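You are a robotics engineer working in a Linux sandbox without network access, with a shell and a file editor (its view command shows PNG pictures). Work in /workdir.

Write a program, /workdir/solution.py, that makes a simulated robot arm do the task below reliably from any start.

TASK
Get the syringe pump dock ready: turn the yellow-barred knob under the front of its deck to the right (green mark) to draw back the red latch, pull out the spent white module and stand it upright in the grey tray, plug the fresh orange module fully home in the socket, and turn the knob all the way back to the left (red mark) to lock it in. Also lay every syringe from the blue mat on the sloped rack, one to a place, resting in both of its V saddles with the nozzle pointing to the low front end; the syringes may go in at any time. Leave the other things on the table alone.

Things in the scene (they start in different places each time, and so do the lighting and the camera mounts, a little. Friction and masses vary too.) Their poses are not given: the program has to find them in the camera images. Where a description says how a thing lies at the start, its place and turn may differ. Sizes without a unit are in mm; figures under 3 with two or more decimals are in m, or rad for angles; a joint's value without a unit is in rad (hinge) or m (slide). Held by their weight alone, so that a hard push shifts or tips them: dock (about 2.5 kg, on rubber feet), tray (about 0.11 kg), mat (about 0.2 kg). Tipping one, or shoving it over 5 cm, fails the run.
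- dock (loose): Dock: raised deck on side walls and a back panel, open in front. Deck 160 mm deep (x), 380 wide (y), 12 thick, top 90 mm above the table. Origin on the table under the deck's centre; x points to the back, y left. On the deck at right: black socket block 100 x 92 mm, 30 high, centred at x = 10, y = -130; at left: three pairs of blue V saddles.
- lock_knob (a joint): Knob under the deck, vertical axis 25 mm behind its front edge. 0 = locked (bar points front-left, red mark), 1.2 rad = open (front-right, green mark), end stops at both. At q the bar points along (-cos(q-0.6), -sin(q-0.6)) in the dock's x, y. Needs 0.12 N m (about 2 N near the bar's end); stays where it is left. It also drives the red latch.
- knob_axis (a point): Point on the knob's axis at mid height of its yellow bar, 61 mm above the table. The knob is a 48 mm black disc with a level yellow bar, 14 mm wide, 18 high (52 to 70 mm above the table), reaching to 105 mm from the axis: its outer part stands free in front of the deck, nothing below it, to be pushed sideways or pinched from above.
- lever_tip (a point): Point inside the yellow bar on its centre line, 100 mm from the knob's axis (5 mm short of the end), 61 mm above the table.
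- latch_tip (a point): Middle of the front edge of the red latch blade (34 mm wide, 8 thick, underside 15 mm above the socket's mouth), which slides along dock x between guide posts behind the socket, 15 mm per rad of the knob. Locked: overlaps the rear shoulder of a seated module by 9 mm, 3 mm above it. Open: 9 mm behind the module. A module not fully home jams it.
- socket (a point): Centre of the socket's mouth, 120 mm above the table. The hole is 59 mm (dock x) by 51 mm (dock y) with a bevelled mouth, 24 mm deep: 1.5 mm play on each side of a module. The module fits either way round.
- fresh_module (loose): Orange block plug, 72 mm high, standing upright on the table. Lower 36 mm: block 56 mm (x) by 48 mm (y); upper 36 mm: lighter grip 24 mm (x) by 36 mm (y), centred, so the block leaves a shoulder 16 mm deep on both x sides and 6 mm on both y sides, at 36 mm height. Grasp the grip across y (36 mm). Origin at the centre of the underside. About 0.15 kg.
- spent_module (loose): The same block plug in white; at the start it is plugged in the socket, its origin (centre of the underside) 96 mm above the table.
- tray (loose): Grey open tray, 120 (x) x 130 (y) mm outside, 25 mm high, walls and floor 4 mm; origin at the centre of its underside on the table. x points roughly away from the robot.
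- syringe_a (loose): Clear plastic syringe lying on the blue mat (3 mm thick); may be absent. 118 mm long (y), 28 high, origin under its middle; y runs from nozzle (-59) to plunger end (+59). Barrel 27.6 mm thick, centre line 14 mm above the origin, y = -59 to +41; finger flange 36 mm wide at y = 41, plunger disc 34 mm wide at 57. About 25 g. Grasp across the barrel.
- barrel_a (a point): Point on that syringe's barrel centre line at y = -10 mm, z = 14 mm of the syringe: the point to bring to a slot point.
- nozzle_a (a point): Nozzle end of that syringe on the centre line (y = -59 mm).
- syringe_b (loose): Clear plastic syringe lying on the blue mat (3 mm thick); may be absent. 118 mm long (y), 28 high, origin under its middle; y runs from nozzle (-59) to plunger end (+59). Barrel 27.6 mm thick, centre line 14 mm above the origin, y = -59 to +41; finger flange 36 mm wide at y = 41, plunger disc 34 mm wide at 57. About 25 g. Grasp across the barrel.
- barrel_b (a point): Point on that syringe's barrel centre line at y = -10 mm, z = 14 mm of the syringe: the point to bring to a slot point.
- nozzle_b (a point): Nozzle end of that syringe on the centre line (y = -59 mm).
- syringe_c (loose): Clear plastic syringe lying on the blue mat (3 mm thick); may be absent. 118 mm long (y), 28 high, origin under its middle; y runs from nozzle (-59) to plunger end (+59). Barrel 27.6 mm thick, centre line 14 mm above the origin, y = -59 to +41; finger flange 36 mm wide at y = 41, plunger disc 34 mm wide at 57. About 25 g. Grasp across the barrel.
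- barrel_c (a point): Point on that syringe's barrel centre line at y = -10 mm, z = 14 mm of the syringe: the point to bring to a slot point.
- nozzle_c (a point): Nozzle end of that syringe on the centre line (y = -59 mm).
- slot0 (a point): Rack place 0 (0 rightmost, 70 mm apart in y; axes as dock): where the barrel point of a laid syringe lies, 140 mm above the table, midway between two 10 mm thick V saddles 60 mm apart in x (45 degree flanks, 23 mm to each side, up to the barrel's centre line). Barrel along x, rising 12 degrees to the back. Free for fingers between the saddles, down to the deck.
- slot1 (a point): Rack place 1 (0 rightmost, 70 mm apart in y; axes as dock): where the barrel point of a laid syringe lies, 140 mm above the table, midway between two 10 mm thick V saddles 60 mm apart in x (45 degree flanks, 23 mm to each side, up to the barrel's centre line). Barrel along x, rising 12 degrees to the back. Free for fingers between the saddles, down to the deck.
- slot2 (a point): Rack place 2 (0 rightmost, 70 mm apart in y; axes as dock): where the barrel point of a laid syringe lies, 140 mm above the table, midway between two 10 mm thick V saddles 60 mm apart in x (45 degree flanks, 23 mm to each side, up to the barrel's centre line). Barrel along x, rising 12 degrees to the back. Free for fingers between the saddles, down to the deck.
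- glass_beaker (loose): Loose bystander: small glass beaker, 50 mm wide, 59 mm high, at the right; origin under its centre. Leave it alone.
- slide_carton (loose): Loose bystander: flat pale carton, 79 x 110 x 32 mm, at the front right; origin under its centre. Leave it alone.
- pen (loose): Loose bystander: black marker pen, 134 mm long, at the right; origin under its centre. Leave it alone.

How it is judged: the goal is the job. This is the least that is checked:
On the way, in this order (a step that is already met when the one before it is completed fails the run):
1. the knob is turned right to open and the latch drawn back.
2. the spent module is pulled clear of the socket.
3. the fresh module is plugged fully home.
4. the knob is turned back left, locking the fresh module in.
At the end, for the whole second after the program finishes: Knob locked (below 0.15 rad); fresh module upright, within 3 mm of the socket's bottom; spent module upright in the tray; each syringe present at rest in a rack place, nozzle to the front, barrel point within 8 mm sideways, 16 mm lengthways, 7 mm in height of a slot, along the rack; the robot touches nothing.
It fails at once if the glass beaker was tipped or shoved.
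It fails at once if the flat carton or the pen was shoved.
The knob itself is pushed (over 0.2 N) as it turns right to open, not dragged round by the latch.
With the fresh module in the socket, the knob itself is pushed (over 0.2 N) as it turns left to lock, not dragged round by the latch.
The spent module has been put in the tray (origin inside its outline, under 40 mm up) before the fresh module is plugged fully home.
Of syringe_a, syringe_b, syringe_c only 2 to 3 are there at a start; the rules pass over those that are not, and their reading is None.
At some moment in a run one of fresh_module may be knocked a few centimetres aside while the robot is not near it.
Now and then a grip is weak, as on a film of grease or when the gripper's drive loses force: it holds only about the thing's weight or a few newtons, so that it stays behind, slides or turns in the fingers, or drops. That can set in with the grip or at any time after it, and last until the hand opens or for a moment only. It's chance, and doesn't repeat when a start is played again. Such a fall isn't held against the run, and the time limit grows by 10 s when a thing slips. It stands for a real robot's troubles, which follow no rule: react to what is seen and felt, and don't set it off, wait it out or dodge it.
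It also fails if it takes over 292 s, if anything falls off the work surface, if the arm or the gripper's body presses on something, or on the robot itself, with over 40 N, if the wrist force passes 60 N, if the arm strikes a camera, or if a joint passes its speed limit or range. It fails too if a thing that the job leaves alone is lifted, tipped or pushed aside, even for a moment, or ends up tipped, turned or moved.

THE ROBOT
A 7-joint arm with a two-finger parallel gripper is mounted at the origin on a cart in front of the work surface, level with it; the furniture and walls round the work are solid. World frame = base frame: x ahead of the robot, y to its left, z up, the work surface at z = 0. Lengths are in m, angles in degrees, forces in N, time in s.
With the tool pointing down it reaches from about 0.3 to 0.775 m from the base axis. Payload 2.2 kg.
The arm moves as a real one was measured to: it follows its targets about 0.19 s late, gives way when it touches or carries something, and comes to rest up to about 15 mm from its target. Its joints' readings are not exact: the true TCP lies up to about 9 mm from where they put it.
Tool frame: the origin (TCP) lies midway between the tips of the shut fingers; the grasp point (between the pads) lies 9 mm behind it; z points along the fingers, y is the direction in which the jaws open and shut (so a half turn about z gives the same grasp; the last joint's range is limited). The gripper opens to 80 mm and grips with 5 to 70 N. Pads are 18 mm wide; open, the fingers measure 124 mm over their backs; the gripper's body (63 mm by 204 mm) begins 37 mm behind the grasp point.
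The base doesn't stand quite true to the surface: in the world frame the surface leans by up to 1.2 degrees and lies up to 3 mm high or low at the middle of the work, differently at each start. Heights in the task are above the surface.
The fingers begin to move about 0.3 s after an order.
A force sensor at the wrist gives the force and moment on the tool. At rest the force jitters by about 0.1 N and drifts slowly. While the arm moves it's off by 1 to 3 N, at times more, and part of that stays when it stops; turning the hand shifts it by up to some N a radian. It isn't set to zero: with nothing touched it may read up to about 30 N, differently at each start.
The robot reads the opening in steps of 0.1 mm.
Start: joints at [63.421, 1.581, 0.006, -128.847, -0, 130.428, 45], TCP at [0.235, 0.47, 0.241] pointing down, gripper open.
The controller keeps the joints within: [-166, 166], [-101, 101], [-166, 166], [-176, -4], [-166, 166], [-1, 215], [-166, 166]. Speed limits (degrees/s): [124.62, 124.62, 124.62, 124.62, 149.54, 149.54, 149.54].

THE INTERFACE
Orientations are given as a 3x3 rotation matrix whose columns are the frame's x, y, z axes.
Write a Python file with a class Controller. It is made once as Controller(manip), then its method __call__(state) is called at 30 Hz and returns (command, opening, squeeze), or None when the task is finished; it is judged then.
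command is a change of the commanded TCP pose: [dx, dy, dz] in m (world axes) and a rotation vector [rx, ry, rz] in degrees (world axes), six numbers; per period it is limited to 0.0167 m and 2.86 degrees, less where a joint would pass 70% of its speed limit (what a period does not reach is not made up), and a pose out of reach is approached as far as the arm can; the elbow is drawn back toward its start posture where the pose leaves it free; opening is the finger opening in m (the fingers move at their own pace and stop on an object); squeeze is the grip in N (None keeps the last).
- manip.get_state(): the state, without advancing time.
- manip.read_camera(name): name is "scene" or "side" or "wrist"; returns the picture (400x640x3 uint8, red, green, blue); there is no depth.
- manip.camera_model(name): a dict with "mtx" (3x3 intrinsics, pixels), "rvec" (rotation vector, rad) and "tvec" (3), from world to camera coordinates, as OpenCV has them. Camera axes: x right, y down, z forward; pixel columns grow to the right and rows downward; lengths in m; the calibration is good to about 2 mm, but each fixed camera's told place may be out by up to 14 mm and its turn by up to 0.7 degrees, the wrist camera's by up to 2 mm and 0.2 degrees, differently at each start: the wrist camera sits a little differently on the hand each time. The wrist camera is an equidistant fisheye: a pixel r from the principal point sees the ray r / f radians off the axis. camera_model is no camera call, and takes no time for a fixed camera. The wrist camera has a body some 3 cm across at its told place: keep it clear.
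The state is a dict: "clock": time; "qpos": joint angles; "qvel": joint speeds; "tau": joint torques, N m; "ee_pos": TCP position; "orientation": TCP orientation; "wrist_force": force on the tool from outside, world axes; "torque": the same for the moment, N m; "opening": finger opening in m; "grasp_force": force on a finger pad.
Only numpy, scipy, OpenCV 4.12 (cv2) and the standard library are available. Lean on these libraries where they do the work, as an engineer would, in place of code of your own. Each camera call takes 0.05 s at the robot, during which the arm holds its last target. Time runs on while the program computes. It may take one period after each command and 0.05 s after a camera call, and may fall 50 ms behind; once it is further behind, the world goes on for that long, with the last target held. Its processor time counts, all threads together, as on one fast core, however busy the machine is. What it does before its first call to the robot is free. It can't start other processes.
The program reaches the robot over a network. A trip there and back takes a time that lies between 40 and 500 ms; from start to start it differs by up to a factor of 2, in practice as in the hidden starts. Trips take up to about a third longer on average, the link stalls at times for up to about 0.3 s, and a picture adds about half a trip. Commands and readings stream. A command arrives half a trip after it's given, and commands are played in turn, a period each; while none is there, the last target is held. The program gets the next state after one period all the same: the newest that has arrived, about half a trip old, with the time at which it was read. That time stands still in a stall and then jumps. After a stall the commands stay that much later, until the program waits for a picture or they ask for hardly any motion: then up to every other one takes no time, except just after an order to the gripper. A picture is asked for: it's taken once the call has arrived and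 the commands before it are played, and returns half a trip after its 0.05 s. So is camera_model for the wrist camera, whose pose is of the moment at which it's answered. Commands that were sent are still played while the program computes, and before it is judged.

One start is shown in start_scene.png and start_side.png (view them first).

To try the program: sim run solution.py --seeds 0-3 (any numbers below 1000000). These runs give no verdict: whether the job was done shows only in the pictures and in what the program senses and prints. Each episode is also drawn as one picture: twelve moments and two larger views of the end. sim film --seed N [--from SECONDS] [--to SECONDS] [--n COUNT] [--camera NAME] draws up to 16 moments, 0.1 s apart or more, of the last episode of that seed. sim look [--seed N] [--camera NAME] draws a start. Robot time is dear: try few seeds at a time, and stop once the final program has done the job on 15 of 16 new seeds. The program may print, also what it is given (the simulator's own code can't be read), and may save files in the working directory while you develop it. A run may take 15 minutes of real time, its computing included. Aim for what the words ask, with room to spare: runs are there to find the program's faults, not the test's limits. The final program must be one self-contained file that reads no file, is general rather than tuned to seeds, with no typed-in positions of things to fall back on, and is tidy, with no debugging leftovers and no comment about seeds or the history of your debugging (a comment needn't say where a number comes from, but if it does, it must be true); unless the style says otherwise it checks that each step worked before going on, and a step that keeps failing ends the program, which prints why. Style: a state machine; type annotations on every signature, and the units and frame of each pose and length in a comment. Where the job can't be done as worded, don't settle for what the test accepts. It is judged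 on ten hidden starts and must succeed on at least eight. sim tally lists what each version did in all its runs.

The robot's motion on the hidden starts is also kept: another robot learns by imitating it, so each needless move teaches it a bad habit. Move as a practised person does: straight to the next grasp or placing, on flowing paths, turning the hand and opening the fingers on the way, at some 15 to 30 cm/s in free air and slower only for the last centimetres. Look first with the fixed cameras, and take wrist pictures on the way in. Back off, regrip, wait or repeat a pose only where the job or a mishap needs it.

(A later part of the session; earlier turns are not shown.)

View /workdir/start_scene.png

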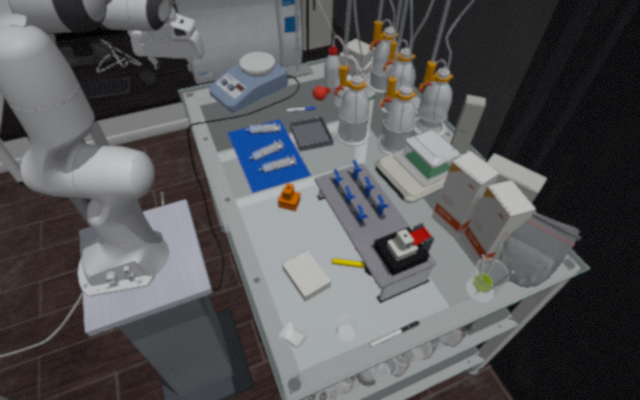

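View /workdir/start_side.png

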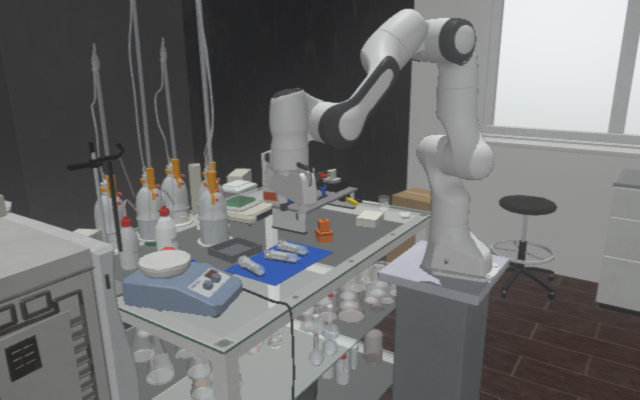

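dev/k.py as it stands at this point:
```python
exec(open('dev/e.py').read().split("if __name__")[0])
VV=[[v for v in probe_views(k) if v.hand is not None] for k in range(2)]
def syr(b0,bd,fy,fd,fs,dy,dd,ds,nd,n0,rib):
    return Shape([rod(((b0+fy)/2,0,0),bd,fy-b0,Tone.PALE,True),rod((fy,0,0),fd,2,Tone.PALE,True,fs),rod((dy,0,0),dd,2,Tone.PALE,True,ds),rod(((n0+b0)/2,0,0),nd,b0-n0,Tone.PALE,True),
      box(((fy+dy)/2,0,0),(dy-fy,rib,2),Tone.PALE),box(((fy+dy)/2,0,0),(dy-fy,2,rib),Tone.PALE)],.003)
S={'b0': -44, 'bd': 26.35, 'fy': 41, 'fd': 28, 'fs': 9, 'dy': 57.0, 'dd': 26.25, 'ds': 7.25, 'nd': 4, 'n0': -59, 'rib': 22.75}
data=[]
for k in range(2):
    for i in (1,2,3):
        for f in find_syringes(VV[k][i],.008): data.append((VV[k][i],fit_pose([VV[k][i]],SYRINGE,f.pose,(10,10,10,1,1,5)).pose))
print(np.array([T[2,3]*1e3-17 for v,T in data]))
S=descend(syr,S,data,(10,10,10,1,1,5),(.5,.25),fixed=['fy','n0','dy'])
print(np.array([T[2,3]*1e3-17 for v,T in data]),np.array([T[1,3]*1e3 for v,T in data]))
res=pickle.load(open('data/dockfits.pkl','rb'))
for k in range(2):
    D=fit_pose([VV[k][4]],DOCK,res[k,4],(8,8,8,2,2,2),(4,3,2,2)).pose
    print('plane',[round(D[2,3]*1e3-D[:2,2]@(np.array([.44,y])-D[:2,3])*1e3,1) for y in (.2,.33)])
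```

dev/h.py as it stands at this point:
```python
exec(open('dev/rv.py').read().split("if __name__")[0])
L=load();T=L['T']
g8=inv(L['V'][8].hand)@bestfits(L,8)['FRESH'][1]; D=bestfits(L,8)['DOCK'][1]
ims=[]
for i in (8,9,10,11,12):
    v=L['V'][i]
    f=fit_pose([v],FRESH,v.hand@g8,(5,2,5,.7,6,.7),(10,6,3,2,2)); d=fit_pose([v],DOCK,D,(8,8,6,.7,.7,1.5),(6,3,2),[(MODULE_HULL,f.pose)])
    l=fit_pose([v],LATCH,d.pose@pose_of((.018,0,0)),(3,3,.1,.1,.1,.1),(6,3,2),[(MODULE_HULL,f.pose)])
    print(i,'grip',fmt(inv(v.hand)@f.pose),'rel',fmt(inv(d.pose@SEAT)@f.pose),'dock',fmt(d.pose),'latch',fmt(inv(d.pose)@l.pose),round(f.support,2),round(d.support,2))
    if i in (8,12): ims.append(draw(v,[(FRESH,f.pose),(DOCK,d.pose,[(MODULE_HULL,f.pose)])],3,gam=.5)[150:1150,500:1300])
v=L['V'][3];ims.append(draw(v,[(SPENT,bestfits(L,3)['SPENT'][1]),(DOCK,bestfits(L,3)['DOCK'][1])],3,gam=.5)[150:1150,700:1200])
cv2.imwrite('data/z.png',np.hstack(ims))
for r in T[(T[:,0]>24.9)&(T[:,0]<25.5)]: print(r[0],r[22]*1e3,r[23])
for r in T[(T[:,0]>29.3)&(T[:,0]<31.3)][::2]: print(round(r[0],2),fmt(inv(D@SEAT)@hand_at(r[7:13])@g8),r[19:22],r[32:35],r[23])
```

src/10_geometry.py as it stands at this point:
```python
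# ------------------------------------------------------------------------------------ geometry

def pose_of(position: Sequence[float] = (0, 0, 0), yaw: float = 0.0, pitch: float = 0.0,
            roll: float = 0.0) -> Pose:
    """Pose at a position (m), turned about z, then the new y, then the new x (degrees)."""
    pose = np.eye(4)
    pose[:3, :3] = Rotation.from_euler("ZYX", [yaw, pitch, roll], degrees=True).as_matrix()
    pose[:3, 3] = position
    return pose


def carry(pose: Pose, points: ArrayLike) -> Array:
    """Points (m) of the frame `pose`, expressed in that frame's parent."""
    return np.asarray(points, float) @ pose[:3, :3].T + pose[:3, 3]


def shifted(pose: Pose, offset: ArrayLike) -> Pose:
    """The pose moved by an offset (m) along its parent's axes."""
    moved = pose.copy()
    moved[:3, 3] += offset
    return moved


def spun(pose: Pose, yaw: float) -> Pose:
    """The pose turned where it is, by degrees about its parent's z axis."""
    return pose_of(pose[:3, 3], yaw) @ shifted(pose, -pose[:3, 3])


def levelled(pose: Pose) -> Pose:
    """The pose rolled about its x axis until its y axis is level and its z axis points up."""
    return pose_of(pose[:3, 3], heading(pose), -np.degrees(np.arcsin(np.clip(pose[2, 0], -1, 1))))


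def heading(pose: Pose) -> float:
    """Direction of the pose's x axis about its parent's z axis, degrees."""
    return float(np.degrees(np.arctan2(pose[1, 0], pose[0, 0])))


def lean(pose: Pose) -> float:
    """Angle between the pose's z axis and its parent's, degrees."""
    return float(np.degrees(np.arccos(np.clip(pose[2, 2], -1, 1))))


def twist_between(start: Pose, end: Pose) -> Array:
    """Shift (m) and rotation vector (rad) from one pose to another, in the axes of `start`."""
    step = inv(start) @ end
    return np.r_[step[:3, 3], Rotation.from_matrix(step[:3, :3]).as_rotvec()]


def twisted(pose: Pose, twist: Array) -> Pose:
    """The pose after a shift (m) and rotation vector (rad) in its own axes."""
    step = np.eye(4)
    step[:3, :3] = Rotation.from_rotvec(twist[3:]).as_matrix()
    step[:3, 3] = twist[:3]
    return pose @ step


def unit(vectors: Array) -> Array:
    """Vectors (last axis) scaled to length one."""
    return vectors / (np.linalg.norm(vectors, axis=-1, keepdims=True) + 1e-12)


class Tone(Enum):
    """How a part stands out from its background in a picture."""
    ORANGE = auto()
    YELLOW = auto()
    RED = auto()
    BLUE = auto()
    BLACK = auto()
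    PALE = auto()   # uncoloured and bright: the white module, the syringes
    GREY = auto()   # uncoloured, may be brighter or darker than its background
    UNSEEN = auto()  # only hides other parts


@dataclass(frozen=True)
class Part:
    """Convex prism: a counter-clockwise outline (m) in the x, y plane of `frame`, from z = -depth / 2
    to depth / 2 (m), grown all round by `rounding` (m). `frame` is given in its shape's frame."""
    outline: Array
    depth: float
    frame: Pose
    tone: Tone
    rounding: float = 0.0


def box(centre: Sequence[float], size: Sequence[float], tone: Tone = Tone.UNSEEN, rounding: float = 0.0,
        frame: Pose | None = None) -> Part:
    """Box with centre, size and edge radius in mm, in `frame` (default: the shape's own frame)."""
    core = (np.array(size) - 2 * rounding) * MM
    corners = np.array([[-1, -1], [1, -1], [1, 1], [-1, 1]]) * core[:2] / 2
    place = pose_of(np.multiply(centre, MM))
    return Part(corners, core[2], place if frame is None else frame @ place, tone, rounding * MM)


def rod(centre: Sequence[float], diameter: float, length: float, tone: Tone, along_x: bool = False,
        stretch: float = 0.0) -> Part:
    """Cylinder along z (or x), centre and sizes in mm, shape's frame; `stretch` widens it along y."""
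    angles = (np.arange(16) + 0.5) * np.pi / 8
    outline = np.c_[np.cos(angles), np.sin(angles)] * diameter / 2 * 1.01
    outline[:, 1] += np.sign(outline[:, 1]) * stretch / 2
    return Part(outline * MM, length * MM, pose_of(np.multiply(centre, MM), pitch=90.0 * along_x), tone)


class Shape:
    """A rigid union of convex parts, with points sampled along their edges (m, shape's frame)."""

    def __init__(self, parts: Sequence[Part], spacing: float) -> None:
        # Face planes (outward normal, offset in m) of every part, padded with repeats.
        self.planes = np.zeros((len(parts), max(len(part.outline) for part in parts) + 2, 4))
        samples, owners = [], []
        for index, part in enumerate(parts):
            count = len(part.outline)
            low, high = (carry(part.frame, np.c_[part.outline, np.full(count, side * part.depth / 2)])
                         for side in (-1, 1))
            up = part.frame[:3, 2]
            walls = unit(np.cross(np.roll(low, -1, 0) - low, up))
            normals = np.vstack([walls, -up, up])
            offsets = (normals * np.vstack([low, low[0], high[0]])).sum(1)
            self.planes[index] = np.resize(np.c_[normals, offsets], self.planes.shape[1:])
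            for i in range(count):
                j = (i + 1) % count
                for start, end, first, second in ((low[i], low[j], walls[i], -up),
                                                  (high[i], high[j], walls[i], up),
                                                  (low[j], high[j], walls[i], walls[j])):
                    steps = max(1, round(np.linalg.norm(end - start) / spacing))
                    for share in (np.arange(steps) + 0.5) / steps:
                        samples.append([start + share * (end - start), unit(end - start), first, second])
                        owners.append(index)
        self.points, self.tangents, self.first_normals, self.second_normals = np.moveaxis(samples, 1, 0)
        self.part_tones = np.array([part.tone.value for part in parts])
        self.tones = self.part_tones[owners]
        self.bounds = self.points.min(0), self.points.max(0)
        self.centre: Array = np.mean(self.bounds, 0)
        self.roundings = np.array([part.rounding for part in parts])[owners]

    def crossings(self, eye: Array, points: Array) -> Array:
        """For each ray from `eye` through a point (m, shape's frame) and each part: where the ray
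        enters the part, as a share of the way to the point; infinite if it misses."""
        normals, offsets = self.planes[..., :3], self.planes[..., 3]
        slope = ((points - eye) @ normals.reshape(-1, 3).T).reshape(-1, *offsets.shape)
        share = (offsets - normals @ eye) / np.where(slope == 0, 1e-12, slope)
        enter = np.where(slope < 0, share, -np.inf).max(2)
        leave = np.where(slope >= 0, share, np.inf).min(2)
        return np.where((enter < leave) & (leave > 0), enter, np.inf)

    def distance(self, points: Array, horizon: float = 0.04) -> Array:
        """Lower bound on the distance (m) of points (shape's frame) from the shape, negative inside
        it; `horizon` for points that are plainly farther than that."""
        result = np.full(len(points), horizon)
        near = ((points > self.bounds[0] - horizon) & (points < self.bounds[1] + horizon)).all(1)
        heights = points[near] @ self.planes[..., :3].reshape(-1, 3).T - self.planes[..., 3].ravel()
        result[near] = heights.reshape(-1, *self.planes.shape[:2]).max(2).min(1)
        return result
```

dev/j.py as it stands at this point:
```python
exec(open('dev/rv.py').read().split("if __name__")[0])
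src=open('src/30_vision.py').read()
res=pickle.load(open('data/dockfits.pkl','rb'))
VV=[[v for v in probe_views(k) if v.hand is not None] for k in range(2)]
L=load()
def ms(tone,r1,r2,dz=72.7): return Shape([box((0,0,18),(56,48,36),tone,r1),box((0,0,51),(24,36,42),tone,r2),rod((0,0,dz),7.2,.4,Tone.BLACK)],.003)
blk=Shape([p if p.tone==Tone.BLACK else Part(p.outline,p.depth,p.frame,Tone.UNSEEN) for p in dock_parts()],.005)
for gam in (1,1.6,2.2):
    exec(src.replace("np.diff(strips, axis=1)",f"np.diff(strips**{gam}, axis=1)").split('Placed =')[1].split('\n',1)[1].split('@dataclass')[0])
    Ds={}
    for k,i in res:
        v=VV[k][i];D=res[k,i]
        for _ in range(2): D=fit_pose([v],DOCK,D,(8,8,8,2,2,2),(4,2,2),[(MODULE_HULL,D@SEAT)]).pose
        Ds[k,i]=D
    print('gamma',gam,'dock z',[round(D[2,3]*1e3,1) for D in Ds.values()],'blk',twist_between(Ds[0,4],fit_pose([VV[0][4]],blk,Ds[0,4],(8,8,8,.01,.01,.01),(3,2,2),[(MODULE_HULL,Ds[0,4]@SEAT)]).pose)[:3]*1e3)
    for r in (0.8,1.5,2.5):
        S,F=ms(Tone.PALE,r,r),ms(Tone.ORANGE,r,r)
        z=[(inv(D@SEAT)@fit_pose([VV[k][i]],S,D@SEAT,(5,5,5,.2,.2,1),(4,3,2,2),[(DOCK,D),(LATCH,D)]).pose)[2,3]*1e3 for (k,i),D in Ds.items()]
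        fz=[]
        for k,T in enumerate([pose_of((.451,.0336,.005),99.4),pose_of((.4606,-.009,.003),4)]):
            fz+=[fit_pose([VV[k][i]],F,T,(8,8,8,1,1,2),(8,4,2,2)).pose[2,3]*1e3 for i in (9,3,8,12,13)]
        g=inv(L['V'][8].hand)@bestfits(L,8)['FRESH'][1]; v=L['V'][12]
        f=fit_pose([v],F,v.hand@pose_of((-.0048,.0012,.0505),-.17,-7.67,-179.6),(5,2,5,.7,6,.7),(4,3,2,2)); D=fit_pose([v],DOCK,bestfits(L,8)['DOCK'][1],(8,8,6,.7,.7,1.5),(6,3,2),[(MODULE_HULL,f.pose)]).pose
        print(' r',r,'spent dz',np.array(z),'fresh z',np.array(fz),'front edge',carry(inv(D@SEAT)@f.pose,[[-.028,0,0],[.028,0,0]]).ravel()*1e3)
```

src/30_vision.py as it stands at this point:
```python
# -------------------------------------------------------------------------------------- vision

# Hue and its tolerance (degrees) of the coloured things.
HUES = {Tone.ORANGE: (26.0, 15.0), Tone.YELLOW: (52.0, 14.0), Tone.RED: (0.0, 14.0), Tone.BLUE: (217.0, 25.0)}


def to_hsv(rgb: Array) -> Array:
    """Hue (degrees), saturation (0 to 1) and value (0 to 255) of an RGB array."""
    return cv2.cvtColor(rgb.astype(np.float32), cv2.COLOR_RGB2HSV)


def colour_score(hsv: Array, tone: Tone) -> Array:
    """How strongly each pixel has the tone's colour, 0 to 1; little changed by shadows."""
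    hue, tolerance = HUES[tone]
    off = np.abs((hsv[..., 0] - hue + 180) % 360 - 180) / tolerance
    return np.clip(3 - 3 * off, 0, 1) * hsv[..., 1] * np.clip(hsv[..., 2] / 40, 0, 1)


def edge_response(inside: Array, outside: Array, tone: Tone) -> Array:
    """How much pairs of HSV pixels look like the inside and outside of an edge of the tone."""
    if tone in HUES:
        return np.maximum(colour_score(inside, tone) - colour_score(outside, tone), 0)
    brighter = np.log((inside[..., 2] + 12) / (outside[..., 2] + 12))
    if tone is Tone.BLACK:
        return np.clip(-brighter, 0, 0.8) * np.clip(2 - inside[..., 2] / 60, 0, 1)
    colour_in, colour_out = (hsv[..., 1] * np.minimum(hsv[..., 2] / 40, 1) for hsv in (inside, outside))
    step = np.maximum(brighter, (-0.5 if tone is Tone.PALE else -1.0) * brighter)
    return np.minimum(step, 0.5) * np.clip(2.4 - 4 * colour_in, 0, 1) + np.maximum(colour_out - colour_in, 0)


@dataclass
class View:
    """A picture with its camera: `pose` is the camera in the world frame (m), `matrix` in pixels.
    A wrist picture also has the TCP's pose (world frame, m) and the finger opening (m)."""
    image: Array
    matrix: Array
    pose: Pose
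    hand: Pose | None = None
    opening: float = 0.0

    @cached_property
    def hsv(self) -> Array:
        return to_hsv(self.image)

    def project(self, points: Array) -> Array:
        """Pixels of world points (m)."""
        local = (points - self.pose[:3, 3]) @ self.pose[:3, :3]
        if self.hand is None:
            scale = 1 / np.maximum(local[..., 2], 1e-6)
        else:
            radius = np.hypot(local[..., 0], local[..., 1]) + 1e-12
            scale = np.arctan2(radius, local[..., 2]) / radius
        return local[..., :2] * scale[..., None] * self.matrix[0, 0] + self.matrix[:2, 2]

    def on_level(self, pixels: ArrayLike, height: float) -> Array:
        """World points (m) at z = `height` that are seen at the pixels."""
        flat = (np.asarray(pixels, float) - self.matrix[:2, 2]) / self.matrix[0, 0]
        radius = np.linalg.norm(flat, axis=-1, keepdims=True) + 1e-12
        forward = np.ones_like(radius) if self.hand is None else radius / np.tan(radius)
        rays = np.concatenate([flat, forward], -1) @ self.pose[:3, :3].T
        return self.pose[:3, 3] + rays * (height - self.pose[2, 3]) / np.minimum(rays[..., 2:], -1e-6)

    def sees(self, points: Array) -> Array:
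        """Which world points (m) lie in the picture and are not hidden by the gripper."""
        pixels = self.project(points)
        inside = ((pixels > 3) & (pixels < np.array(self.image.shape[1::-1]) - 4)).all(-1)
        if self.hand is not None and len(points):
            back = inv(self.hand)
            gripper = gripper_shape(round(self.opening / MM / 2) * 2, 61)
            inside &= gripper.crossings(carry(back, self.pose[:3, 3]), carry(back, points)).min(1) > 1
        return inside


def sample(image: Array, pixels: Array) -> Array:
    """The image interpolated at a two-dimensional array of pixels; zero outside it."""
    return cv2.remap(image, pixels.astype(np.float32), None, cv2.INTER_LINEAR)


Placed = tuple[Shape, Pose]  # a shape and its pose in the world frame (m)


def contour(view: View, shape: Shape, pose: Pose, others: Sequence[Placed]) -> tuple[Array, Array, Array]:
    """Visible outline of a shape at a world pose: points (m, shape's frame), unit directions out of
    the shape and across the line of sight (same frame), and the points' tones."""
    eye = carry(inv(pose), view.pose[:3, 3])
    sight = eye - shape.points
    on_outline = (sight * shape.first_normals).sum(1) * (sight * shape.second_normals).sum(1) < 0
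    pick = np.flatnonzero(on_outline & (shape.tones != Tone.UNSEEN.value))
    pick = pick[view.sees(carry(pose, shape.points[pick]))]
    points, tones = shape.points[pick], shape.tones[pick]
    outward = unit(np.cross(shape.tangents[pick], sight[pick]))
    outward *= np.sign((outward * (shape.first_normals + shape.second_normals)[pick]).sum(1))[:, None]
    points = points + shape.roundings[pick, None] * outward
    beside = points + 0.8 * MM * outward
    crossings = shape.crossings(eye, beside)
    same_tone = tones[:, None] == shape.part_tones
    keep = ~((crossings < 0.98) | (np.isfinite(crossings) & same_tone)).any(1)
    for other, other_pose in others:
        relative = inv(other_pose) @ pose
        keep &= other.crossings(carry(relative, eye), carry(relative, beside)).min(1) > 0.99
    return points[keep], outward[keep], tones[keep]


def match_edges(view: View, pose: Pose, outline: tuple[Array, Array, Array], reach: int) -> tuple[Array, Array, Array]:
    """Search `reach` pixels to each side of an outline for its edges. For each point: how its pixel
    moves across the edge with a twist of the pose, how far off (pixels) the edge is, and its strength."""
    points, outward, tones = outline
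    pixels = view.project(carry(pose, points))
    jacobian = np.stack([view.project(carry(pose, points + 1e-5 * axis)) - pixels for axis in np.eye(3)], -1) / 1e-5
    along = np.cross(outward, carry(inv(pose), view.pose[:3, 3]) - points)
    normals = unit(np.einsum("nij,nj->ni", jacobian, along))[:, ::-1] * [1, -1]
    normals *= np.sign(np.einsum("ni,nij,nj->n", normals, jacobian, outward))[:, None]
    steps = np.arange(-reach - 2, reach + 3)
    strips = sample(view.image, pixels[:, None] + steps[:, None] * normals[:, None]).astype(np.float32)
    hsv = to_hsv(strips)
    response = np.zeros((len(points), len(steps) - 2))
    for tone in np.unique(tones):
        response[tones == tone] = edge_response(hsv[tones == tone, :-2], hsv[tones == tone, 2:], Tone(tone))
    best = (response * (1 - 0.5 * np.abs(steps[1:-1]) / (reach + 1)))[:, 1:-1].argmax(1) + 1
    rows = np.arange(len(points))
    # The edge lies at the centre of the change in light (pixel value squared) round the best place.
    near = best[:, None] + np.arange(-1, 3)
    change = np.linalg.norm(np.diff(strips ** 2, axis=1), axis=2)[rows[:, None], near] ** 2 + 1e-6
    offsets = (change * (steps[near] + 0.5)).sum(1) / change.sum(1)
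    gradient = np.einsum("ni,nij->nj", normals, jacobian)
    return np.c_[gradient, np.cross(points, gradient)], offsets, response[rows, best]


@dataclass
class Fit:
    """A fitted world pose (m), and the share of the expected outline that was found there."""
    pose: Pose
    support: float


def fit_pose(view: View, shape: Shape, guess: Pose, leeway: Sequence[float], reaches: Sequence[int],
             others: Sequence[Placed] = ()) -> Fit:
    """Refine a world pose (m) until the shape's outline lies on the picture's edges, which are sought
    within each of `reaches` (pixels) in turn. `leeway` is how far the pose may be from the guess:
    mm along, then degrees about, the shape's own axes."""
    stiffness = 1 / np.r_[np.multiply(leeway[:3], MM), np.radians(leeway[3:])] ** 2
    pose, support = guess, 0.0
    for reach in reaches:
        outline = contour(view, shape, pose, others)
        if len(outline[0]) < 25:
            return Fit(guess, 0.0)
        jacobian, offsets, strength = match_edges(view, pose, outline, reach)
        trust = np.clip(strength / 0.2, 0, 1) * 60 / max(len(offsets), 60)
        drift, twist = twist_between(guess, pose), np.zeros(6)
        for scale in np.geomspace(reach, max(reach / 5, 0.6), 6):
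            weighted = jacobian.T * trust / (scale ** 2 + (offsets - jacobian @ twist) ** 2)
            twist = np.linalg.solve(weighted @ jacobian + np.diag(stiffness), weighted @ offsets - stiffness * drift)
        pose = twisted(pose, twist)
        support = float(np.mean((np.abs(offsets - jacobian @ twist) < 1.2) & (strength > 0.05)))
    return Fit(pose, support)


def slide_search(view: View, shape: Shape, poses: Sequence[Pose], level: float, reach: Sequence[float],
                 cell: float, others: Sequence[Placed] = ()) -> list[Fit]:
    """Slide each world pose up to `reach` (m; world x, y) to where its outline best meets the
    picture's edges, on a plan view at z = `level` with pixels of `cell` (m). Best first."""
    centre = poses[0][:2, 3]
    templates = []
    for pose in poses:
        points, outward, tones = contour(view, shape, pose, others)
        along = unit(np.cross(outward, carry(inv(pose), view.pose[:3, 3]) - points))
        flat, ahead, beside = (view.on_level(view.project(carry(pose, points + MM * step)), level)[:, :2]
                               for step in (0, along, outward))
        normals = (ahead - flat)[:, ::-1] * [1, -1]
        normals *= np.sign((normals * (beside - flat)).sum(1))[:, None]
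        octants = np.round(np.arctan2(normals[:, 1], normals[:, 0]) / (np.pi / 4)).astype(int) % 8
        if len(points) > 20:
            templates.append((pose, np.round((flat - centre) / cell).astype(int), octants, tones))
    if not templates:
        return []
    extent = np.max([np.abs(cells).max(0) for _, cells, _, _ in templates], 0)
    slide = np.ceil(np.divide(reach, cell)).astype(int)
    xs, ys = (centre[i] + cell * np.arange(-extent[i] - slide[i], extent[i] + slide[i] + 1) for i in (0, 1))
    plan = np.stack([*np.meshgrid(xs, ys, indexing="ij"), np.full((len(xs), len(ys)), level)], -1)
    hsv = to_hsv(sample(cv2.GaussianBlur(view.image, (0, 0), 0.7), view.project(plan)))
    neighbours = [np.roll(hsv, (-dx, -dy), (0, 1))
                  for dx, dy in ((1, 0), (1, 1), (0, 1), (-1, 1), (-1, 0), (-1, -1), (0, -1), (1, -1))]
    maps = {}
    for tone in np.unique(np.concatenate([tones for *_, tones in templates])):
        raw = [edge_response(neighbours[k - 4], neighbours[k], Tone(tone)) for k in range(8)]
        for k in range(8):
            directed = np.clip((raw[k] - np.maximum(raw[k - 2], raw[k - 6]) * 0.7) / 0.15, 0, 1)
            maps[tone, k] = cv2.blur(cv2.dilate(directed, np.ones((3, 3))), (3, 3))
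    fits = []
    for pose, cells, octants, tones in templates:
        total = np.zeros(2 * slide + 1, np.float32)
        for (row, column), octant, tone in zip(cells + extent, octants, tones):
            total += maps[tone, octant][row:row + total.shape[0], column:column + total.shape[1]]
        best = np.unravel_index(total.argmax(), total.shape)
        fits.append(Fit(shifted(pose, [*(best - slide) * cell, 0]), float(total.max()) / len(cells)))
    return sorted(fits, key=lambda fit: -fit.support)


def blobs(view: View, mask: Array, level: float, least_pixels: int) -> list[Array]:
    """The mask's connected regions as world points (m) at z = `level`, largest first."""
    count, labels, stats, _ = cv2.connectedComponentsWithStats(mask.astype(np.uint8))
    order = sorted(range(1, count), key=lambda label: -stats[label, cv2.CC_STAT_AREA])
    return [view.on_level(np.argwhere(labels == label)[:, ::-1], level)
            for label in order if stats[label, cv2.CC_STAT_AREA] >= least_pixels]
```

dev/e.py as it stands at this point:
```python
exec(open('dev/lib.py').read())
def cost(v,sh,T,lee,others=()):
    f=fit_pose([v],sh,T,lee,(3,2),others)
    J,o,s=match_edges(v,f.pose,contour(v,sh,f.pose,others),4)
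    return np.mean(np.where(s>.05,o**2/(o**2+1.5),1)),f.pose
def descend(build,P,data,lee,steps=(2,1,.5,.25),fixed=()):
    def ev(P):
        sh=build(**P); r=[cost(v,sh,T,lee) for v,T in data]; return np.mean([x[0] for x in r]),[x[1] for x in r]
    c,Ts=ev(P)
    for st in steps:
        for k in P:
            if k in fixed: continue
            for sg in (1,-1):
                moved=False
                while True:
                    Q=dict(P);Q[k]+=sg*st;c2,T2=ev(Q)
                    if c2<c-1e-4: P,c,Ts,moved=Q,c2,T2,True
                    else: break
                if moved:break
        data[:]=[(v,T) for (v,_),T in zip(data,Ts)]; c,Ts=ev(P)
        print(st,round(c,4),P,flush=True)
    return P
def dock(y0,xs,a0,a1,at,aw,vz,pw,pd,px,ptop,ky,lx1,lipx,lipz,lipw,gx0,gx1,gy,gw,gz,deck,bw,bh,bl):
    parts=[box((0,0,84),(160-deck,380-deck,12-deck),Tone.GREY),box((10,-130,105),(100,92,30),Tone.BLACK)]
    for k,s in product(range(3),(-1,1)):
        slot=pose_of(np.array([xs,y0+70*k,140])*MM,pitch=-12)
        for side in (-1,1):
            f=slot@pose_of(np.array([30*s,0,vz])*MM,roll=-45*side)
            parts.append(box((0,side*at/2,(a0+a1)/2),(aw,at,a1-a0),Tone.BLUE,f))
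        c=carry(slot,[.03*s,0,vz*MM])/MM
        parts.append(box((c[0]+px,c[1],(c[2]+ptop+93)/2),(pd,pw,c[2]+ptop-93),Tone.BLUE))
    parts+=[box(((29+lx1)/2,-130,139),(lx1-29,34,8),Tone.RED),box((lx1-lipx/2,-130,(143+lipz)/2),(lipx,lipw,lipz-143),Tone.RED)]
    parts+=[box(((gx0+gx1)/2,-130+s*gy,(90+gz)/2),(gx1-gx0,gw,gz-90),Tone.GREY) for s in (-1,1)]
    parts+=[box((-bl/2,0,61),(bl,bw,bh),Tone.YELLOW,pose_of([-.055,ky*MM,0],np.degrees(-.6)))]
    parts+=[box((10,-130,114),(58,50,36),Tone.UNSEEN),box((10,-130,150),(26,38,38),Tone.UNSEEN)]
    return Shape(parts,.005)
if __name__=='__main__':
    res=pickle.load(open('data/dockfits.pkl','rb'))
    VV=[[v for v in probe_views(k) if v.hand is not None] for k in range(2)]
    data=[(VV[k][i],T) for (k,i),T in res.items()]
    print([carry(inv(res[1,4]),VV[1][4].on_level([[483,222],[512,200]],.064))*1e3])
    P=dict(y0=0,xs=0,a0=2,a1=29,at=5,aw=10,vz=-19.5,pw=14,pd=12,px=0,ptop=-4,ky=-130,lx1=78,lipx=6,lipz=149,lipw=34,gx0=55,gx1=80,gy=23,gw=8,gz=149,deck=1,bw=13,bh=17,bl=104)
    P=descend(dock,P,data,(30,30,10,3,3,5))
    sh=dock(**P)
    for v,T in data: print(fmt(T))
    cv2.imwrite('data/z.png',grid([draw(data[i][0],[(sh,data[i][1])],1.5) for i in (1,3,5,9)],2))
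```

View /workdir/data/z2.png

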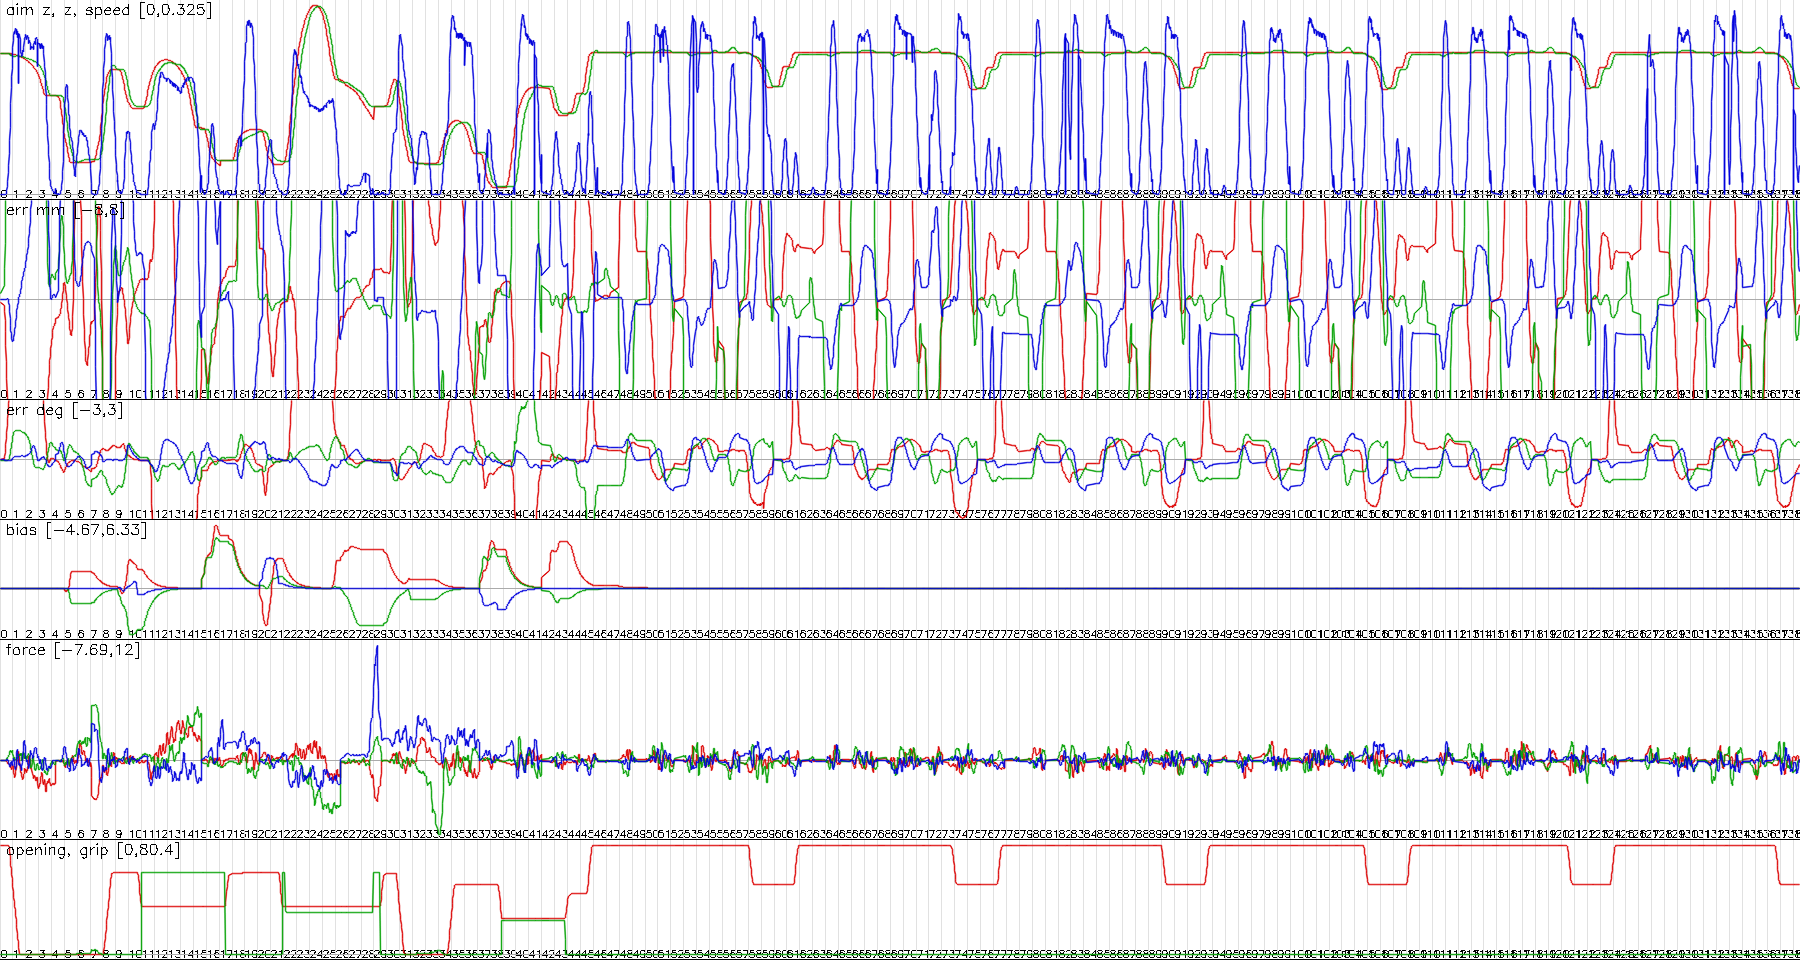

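```bash
cd /workdir; cat > dev/h.py <<'E'
exec(open('dev/rv.py').read().split("if __name__")[0])
L=load('217590320')
ims=[]
for i in (12,13,20,14,24):
    v=L['V'][i]
    a=draw(v,[(SYRINGE,bestfits(L,i)['SYRINGE'][1])],1.8,(384,680),gam=1)
    ims.append(a)
cv2.imwrite('data/z.png',np.vstack([np.hstack(ims),np.hstack([cv2.resize(L['V'][i].image[...,::-1],None,fx=1.5,fy=1.5,interpolation=cv2.INTER_CUBIC) for i in (12,13)])]))
E
python3 dev/h.py
```

View /workdir/data/z.png

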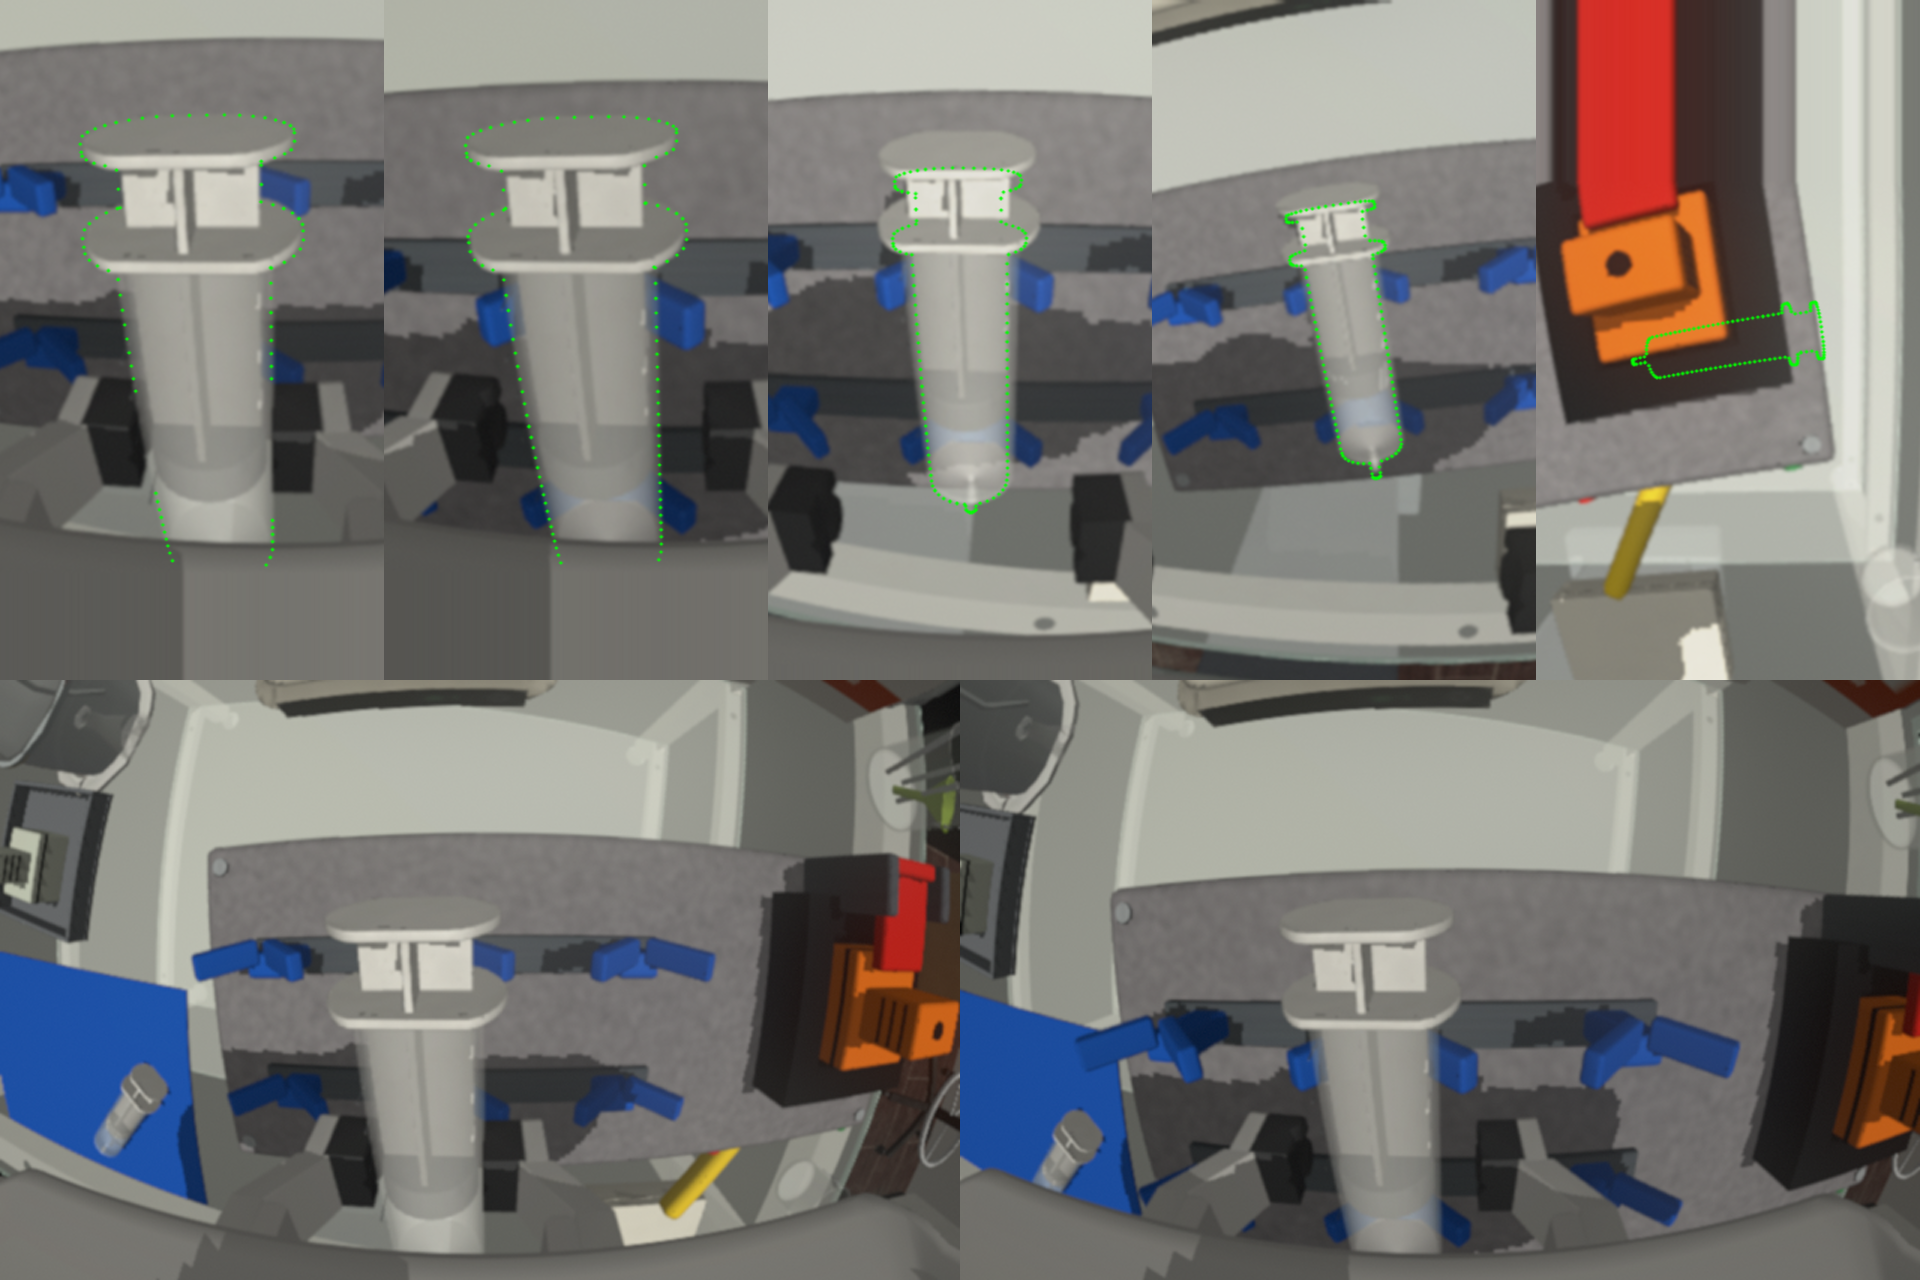

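```bash
cd /workdir; python3 - <<'E'
exec(open('dev/edit.py').read())
sub('src/10_geometry.py',[
("    GREY = auto()   #","    RIM = auto()    # a thin pale plate, whose edges show against its own faces too\n    GREY = auto()   #"),
])
sub('src/30_vision.py',[
(("def contour","def match_edges"),'''def contour(view: View, shape: Shape, pose: Pose, others: Sequence[Placed] = ()) -> Outline:
    """Visible outline of a shape at a world pose (m), with the creases of its rims."""
    eye = carry(inv(pose), view.pose[:3, 3])
    sight = eye - shape.points
    first, second = ((sight * normals).sum(1) > 0 for normals in (shape.first_normals, shape.second_normals))
    sharp = (shape.first_normals * shape.second_normals).sum(1) < 0.1
    crease = first & second & sharp & (shape.tones == Tone.RIM.value)
    pick = np.flatnonzero(((first != second) | crease) & (shape.tones != Tone.UNSEEN.value))
    pick = pick[view.sees(carry(pose, shape.points[pick]))]
    tones = shape.tones[pick]
    outward = unit(np.cross(shape.tangents[pick], sight[pick]))
    outward *= np.sign((outward * (shape.first_normals + shape.second_normals)[pick]).sum(1))[:, None]
    points = shape.points[pick] + shape.roundings[pick, None] * outward
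    beside = points + 0.8 * MM * outward * ~crease[pick, None]
    crossings = shape.crossings(eye, beside)
    blends = (tones[:, None] == shape.part_tones) & (shape.part_tones != Tone.RIM.value)
    keep = ~((crossings < 0.985) | (np.isfinite(crossings) & blends)).any(1)
    for other, other_pose in others:
        relative = inv(other_pose) @ pose
        keep &= other.crossings(carry(relative, eye), carry(relative, beside)).min(1) > 0.99
    return points[keep], outward[keep], tones[keep]


'''),
("Placed = tuple[Shape, Pose]  # a shape and its pose in the world frame (m)\n","""Placed = tuple[Shape, Pose]  # a shape and its pose in the world frame (m)
# Points (m, shape's frame), unit directions out of the shape and across the line of sight, tones.
Outline = tuple[Array, Array, Array]
"""),
("outline: tuple[Array, Array, Array], reach","outline: Outline, reach"),
("    best = (response * (1 - 0.5 * np.abs(steps[1:-1]) / (reach + 1)))[:, 1:-1].argmax(1) + 1\n",
"""    # Of the peaks that are strong enough, the nearest wins.
    peaks = (response[:, 1:-1] >= response[:, :-2]) & (response[:, 1:-1] >= response[:, 2:])
    merit = (np.minimum(response[:, 1:-1], 0.15) + 0.1 * response[:, 1:-1]) * np.where(peaks, 1, 0.2)
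    best = (merit * (1 - 0.7 * np.abs(steps[2:-2]) / (reach + 1))).argmax(1) + 1
"""),
("np.clip(strength / 0.2, 0, 1)","np.clip(strength / 0.15, 0, 1)"),("(strength > 0.05)","(strength > 0.04)"),
])
E
cat > dev/k.py <<'E'
exec(open('dev/rv.py').read().split("if __name__")[0])
exec(open('dev/e.py').read().split("if __name__")[0].split('\n',1)[1].replace('fit_pose([v]','fit_pose(v'))
VV=[[v for v in probe_views(k) if v.hand is not None] for k in range(2)]
L=load('217590320')
def syr(b0,bd,fy,fd,fs,dy,dd,ds,rib,ft,dt):
    return Shape([rod(((b0+fy)/2,0,0),bd,fy-b0,Tone.PALE,True),rod((fy,0,0),fd,ft,Tone.RIM,True,fs),rod((dy,0,0),dd,dt,Tone.RIM,True,ds),rod(((-59+b0)/2,0,0),3.6,b0+59,Tone.PALE,True),
      box(((fy+dy)/2,0,0),(dy-fy,rib,2),Tone.PALE),box(((fy+dy)/2,0,0),(dy-fy,2,rib),Tone.PALE)],.003)
S={'b0': -44, 'bd': 26, 'fy': 41, 'fd': 27.5, 'fs': 9, 'dy': 57.0, 'dd': 26.25, 'ds': 7.25, 'rib': 22.25,'ft':2,'dt':2}
data=[]
for k in range(2):
    for f in find_syringes(VV[k][2],.008): data.append((VV[k][2],fit_pose(VV[k][2],SYRINGE,f.pose,(10,10,10,1,1,5),(6,3,2)).pose))
P13=bestfits(L,13)['SYRINGE'][1]
for i in (11,12,13,20,14,21): data.append((L['V'][i],fit_pose(L['V'][i],syr(**S),bestfits(L,i)['SYRINGE'][1] if i<14 else P13,(4,4,4,2,2,2),(6,3,2)).pose))
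S=descend(syr,S,data,(5,5,5,2,2,3),(.5,.25),fixed=['fy'])
sh=syr(**S)
for v,T in data: print(fmt(T),fit_pose(v,sh,T,(5,5,5,2,2,3),(3,2)).support)
print(fmt(bestfits(L,20)['DOCK'][1]@RACK_PLACES[1]))
cv2.imwrite('data/z.png',np.hstack([draw(v,[(sh,T)],1.8,(384,680),gam=1) for v,T in data[4:9]]))
E
python3 dev/k.py
```

View /workdir/data/z.png

```text
0.5 0.2558 {'b0': -44, 'bd': 26.5, 'fy': 41, 'fd': 27.0, 'fs': 9, 'dy': 57.0, 'dd': 26.25, 'ds': 6.75, 'rib': 22.25, 'ft': 2.5, 'dt': 2}
0.25 0.2488 {'b0': -44.25, 'bd': 26.25, 'fy': 41, 'fd': 26.75, 'fs': 9.25, 'dy': 57.0, 'dd': 26.25, 'ds': 6.75, 'rib': 22.25, 'ft': 2.25, 'dt': 2.25}
[455.95 327.55  28.82] [47.51 -1.26  1.03] 0.845360824742268
[417.88 188.96  25.59] [-51.3   -0.35  -0.61] 0.7845303867403315
[456.26 202.89  20.27] [122.5   -0.05   1.27] 0.9637305699481865
[424.   329.2   21.29] [-14.75  -1.57   1.78] 0.8613861386138614
[455.46 262.18  21.67] [-14.49  -0.64   1.  ] 0.9642857142857143
[568.78 -96.38 192.85] [  8.22 -11.51  -1.75] 0.6027397260273972
[585.99 -94.41 147.79] [  8.26 -11.59  -2.78] 0.6826347305389222
[586.98 -94.74 146.88] [  8.15 -12.64  -3.44] 0.837696335078534
[587.29 -95.28 145.95] [  8.09 -12.09  -0.44] 0.8480392156862745
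[587.35 -95.21 145.89] [  8.07 -12.48  -0.55] 0.8217821782178217
[586.67 -94.49 144.7 ] [  8.06 -11.91  -0.61]
```

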